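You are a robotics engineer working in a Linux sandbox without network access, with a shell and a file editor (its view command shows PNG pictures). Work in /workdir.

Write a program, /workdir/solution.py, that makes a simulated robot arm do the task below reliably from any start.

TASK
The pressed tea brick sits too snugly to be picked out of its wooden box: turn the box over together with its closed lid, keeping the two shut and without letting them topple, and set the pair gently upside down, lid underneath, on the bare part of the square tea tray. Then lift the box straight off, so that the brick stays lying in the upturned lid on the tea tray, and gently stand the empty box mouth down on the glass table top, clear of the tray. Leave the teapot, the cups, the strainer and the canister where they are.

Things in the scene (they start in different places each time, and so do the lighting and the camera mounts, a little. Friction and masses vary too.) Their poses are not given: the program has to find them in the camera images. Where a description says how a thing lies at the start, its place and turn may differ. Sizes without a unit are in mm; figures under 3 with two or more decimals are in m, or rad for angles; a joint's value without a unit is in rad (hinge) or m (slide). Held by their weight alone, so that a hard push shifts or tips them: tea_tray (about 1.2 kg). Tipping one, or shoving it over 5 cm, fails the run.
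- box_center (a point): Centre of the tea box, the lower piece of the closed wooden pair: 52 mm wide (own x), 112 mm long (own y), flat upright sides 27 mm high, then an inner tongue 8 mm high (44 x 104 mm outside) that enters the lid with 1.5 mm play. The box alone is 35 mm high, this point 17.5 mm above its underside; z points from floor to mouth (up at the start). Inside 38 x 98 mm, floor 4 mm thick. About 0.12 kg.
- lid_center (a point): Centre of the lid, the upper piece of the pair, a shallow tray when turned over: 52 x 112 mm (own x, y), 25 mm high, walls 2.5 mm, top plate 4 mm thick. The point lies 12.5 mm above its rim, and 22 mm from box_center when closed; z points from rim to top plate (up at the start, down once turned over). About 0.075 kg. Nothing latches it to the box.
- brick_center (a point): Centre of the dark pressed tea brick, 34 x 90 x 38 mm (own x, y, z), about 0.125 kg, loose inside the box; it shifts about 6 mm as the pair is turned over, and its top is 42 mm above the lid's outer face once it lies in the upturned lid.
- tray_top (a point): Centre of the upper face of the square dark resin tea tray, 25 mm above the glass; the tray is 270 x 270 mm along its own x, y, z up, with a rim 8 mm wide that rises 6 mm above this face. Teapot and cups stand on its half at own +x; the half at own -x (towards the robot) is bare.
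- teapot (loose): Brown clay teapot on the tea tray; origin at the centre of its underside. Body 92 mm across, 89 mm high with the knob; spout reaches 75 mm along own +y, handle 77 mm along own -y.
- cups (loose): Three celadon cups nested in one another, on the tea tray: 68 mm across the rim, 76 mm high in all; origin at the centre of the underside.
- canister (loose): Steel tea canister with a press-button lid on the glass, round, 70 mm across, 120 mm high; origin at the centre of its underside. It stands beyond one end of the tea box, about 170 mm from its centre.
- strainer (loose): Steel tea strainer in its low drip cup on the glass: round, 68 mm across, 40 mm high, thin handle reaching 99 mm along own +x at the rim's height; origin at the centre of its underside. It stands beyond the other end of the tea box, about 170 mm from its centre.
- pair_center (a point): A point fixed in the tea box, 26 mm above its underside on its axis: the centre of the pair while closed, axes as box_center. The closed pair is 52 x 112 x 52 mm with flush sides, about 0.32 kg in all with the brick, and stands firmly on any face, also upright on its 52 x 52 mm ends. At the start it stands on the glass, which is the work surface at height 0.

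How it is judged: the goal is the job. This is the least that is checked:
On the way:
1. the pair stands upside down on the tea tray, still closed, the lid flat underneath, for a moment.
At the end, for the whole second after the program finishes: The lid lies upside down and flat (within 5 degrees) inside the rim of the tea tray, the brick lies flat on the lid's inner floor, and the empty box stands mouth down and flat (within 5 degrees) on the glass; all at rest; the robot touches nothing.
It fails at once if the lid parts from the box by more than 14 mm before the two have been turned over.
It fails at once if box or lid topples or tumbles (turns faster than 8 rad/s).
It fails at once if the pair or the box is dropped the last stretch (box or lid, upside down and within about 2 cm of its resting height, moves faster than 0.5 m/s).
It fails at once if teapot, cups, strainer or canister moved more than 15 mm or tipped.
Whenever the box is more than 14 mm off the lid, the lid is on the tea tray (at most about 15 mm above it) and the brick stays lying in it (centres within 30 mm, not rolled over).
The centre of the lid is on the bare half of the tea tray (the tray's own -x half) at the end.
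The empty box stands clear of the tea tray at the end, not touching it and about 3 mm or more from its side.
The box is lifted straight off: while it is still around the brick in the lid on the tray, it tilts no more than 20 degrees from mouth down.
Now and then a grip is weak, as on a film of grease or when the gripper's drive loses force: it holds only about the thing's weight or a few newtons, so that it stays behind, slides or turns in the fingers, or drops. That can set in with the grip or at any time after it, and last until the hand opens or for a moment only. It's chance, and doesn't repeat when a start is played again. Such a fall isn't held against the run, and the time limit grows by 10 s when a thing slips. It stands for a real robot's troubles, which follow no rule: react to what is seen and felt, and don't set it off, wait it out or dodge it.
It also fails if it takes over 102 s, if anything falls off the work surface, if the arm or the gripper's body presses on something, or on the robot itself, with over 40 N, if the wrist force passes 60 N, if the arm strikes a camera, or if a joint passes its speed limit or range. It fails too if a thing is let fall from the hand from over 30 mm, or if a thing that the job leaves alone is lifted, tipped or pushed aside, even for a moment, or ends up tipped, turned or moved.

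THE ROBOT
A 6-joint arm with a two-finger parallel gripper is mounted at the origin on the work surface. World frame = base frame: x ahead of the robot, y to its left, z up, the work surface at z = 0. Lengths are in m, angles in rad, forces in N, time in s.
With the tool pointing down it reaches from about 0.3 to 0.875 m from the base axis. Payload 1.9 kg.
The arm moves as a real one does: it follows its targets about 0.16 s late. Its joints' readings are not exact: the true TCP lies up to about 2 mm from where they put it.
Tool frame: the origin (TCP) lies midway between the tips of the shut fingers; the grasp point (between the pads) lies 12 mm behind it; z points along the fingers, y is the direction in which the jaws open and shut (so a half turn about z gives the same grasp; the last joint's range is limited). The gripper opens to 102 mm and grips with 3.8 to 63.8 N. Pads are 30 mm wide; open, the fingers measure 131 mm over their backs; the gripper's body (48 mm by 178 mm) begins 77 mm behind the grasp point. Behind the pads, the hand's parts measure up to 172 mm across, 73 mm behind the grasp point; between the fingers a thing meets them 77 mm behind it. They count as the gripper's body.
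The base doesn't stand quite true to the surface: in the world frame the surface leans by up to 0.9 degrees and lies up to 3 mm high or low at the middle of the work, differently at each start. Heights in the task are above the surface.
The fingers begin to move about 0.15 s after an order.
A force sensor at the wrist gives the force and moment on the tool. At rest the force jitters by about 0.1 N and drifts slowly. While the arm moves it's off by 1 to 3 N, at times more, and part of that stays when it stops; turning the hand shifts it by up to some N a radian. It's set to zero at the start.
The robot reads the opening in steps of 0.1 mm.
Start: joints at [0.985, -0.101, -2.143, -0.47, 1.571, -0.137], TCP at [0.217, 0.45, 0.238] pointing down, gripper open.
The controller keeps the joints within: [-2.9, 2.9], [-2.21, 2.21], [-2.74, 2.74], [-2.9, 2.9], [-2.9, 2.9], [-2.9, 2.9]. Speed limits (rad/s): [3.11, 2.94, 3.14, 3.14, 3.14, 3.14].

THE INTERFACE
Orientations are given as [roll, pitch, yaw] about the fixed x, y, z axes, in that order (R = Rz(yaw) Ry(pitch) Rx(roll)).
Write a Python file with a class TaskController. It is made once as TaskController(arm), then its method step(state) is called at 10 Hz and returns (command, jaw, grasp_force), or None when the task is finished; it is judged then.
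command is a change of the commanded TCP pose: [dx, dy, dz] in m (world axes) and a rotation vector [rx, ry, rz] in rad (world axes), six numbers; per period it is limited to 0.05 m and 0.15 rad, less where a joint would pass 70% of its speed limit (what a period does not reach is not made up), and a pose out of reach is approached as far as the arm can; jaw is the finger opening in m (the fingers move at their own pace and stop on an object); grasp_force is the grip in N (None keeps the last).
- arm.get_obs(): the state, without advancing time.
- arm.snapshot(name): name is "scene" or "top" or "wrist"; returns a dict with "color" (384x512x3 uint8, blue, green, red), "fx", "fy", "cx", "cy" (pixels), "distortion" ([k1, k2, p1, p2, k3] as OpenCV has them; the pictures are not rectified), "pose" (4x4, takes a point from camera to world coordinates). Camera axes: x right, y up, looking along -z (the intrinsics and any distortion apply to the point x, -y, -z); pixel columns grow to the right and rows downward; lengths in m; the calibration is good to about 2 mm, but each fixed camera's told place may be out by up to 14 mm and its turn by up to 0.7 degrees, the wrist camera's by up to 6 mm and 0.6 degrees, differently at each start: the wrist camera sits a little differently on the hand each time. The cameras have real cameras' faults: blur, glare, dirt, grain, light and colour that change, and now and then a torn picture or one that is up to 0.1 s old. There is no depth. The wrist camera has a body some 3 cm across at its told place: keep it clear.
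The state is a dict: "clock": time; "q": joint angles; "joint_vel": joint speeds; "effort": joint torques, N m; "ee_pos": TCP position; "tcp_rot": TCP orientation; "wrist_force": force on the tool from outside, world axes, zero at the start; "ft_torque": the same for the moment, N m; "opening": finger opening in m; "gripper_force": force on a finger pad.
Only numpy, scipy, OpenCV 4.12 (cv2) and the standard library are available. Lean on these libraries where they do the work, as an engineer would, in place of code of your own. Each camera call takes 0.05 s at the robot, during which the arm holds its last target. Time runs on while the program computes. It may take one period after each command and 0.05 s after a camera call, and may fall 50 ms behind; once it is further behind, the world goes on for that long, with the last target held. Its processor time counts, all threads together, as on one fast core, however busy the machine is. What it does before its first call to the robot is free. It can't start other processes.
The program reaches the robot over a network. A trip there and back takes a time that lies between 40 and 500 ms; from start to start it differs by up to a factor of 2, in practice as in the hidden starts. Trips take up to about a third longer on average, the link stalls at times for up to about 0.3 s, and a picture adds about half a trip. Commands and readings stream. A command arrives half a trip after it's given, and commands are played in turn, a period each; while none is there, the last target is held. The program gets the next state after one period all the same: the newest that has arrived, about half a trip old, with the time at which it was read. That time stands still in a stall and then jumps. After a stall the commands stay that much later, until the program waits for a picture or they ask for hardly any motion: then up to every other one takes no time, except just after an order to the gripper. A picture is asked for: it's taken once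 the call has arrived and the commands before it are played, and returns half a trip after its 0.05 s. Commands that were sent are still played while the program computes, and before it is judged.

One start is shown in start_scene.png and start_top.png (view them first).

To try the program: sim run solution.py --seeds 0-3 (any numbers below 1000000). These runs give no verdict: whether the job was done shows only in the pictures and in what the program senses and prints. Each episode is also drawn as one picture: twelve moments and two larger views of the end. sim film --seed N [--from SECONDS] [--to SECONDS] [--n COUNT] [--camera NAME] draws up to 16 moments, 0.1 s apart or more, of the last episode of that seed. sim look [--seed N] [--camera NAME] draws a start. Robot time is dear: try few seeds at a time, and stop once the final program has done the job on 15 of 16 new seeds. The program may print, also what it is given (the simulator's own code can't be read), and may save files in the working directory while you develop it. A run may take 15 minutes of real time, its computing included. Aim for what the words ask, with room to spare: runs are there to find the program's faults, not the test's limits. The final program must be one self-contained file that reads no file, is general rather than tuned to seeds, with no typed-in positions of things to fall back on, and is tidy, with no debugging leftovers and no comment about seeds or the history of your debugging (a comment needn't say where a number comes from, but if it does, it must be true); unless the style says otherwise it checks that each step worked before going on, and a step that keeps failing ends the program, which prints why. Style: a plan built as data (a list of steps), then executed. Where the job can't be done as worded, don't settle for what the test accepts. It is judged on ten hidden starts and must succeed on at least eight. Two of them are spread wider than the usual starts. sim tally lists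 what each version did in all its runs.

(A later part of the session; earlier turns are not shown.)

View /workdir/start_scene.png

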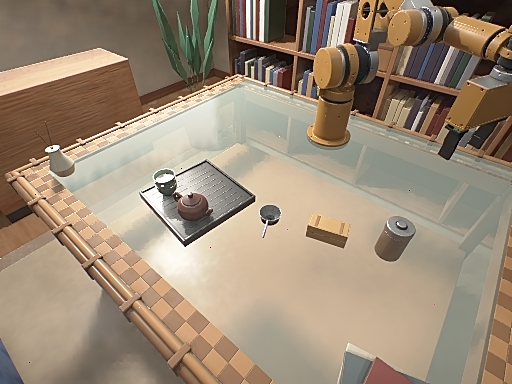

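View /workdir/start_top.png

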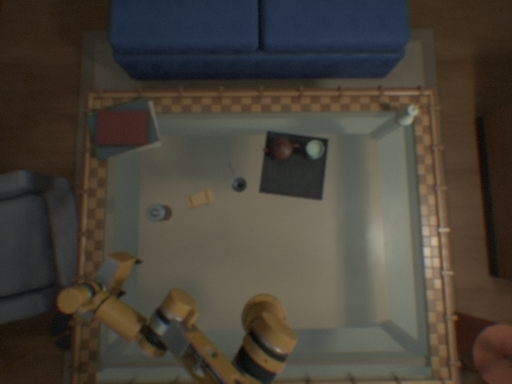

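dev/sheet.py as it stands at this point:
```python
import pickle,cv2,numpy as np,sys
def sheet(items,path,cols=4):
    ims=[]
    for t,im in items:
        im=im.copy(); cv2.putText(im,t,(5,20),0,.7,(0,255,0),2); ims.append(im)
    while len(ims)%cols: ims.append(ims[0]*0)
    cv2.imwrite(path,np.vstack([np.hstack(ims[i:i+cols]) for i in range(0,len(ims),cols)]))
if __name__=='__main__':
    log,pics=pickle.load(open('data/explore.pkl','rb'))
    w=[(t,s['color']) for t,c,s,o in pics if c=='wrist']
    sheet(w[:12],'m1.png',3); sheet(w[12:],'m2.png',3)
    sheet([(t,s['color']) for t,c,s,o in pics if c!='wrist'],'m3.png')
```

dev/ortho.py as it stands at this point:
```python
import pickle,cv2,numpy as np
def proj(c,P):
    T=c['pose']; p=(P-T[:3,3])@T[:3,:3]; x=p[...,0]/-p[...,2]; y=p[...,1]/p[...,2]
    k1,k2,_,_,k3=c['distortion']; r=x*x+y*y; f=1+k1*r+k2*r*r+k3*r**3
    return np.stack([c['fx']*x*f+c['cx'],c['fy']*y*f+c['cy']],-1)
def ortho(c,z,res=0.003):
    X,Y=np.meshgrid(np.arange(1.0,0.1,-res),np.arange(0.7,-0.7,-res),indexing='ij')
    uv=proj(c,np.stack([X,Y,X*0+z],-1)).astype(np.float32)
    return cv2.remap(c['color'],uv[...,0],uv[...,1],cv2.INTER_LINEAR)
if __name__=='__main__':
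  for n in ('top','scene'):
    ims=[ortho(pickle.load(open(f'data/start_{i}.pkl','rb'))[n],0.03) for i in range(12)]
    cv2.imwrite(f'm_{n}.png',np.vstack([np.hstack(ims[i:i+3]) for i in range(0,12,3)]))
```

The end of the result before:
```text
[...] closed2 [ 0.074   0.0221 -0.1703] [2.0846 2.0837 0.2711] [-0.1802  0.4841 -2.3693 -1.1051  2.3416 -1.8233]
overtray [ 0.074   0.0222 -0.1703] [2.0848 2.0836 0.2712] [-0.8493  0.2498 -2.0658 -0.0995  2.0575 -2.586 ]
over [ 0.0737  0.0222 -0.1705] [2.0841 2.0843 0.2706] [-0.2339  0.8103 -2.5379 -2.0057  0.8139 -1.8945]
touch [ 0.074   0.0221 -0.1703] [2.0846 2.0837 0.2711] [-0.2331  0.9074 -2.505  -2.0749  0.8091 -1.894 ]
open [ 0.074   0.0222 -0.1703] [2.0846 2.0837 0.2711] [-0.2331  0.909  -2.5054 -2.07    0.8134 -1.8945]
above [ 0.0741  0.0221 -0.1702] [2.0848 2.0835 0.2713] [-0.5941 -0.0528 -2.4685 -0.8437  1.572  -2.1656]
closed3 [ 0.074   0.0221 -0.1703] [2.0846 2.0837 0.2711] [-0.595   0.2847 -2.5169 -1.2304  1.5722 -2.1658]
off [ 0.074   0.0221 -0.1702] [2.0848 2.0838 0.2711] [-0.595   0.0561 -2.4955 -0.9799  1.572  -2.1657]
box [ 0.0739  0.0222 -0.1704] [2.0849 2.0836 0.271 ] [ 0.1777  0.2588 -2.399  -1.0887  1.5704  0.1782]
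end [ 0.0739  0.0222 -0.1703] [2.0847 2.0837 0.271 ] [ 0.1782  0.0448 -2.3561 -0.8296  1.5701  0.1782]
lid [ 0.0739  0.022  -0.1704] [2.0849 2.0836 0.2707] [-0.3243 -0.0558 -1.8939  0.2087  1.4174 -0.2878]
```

```bash
cd /workdir; python3 - <<'E'
import sys; sys.path.insert(0,'dev')
from sheet import *
sheet([(str(i),pickle.load(open(f'data/start_{i}.pkl','rb'))['wrist']['color'][170:340]) for i in range(12)],'m1.png',3)
log,pics=pickle.load(open('data/explore.pkl','rb'))
im=[s['color'] for t,c,s,o in pics if c=='wrist' and t=='end'][0]
cv2.imwrite('m2.png',cv2.resize((255*(im[200:330,60:400]/255.)**.6).astype(np.uint8),None,fx=4,fy=4,interpolation=cv2.INTER_CUBIC))
E
```

View /workdir/m1.png

View /workdir/m2.png

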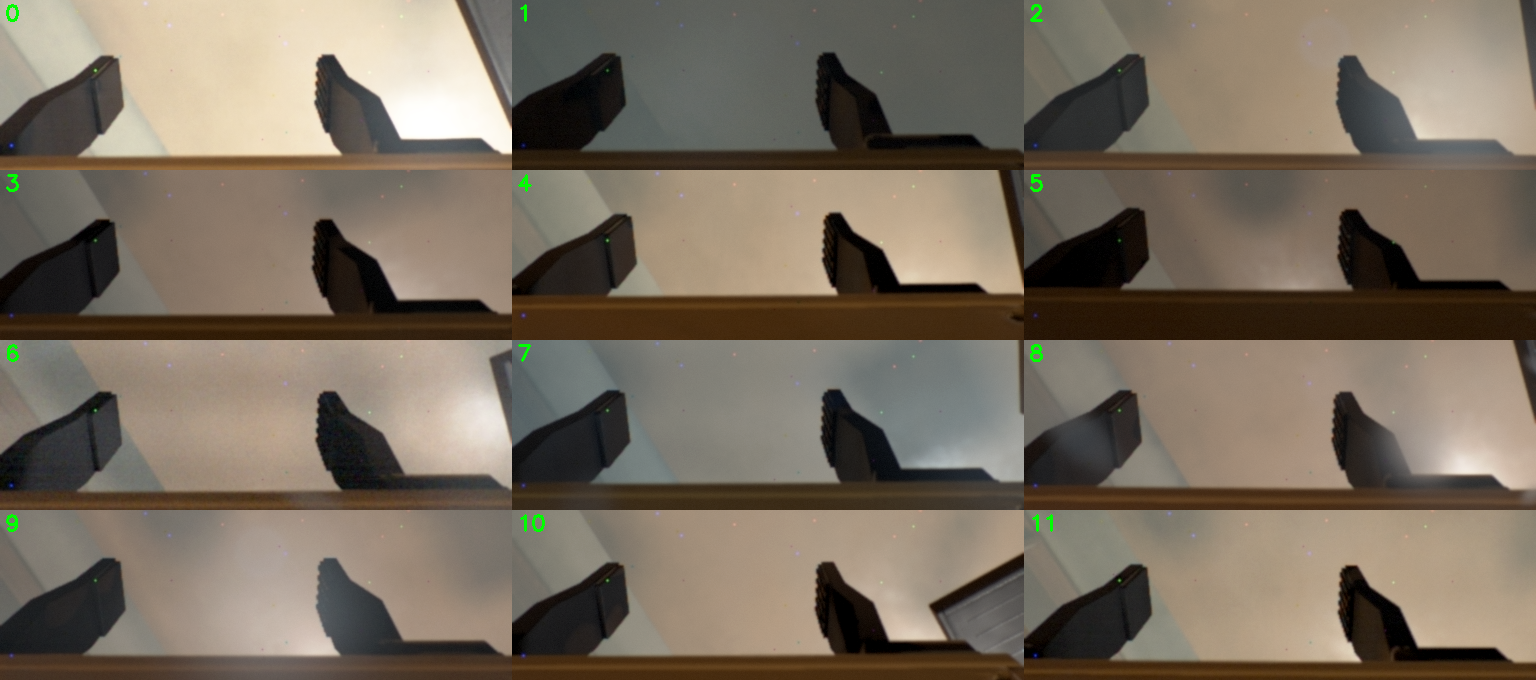

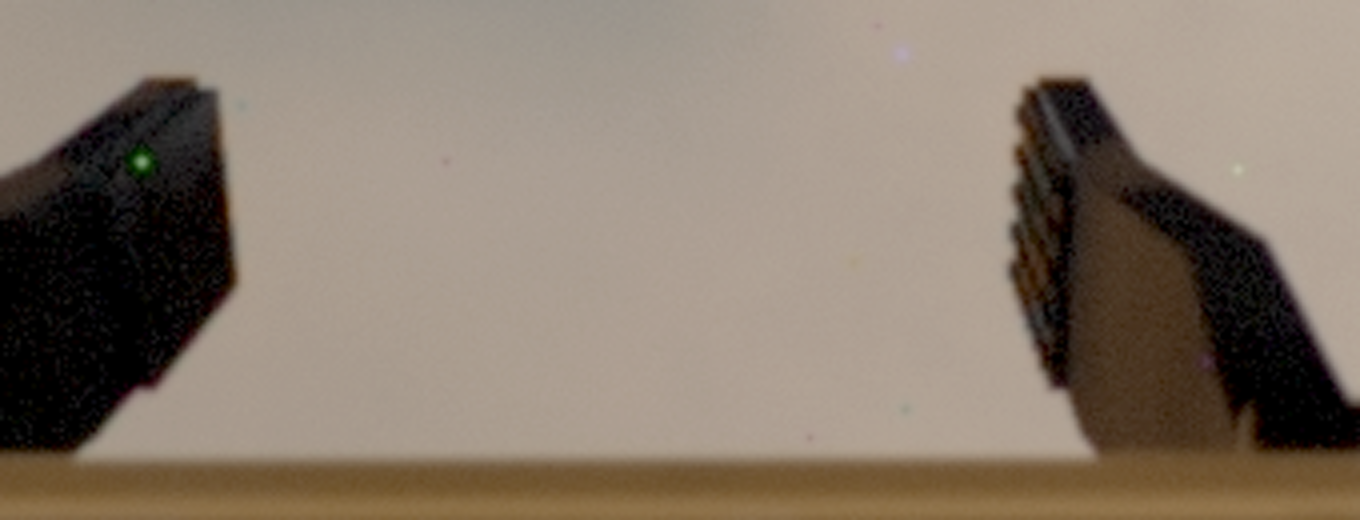

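```bash
cd /workdir; cat > dev/fing.py <<'E'
import sys; sys.path.insert(0,'dev')
from ortho import *
from scipy.spatial.transform import Rotation as Rot
D=[pickle.load(open(f'data/start_{i}.pkl','rb')) for i in range(12)]
G=[np.log(d['wrist']['color'].astype(np.float32).mean(2)+10) for d in D]
def gm(g): g=cv2.GaussianBlur(g,(0,0),1); return np.hypot(cv2.Sobel(g,-1,1,0),cv2.Sobel(g,-1,0,1))
out=np.zeros((384,512),np.float32)
for (x0,x1,y0,y1),sl in (((70,130,210,300),np.s_[:,:220]),((300,370,210,285),np.s_[:,220:])):
    t=gm(G[3])[y0:y1,x0:x1]; S=[]
    for g in G:
        r=cv2.matchTemplate(gm(g)[y0-20:y1+20,x0-20:x1+20],t,cv2.TM_CCOEFF_NORMED); S.append(np.array(cv2.minMaxLoc(r)[3])-20)
    S=np.array(S,float);print(S.T,S.mean(0),S.std(0)); S-=S.mean(0)
    out[sl]=np.mean([cv2.warpAffine(g,np.array([[1,0,-s[0]],[0,1,-s[1]]]),(512,384)) for g,s in zip(G,S)],0)[sl]
im=cv2.cvtColor(cv2.resize(np.clip((out[200:330,40:400]-2.8)*110,0,255).astype(np.uint8),None,fx=4,fy=4,interpolation=cv2.INTER_CUBIC),8)
d=D[3];st=d['state'];R=Rot.from_euler('xyz',st['tcp_rot'])
def px(p): return (proj(d['wrist'],R.apply(np.array(p)/1e3)+st['ee_pos'])-[40,200]+.375)*4
for s in(1,-1):
    for a,b in (([15,51,0],[15,60,0]),([15,51,0],[-15,51,0]),([-15,51,0],[-15,51,-24]),([15,51,0],[15,51,-24])):
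        cv2.line(im,px(np.array(a)*[1,s,1]).astype(int),px(np.array(b)*[1,s,1]).astype(int),(0,0,255),1)
cv2.line(im,px([24,-40,-89]).astype(int),px([24,50,-89]).astype(int),(0,0,255),1)
cv2.imwrite('m2.png',im)
E
python3 dev/fing.py
```

View /workdir/m2.png

```text
[[  5.  -6.   6.   0.   5.   5.   2.  -2.  -2.   6.  -2.   9.]
 [  6.   3.   5.   0.  -6. -12.   2.   1.   1.  -1.   3.   5.]] [2.16666667 0.58333333] [4.31727795 4.88975687]
[[  2. -10.   0.   0.  -3.   2.   4.  -4.  -5.   4. -10.   1.]
 [  5.   4.   6.   0.  -7. -11.   2.   0.   3.  -2.   4.   7.]] [-1.58333333  0.91666667] [4.66294494 5.15522928]
```

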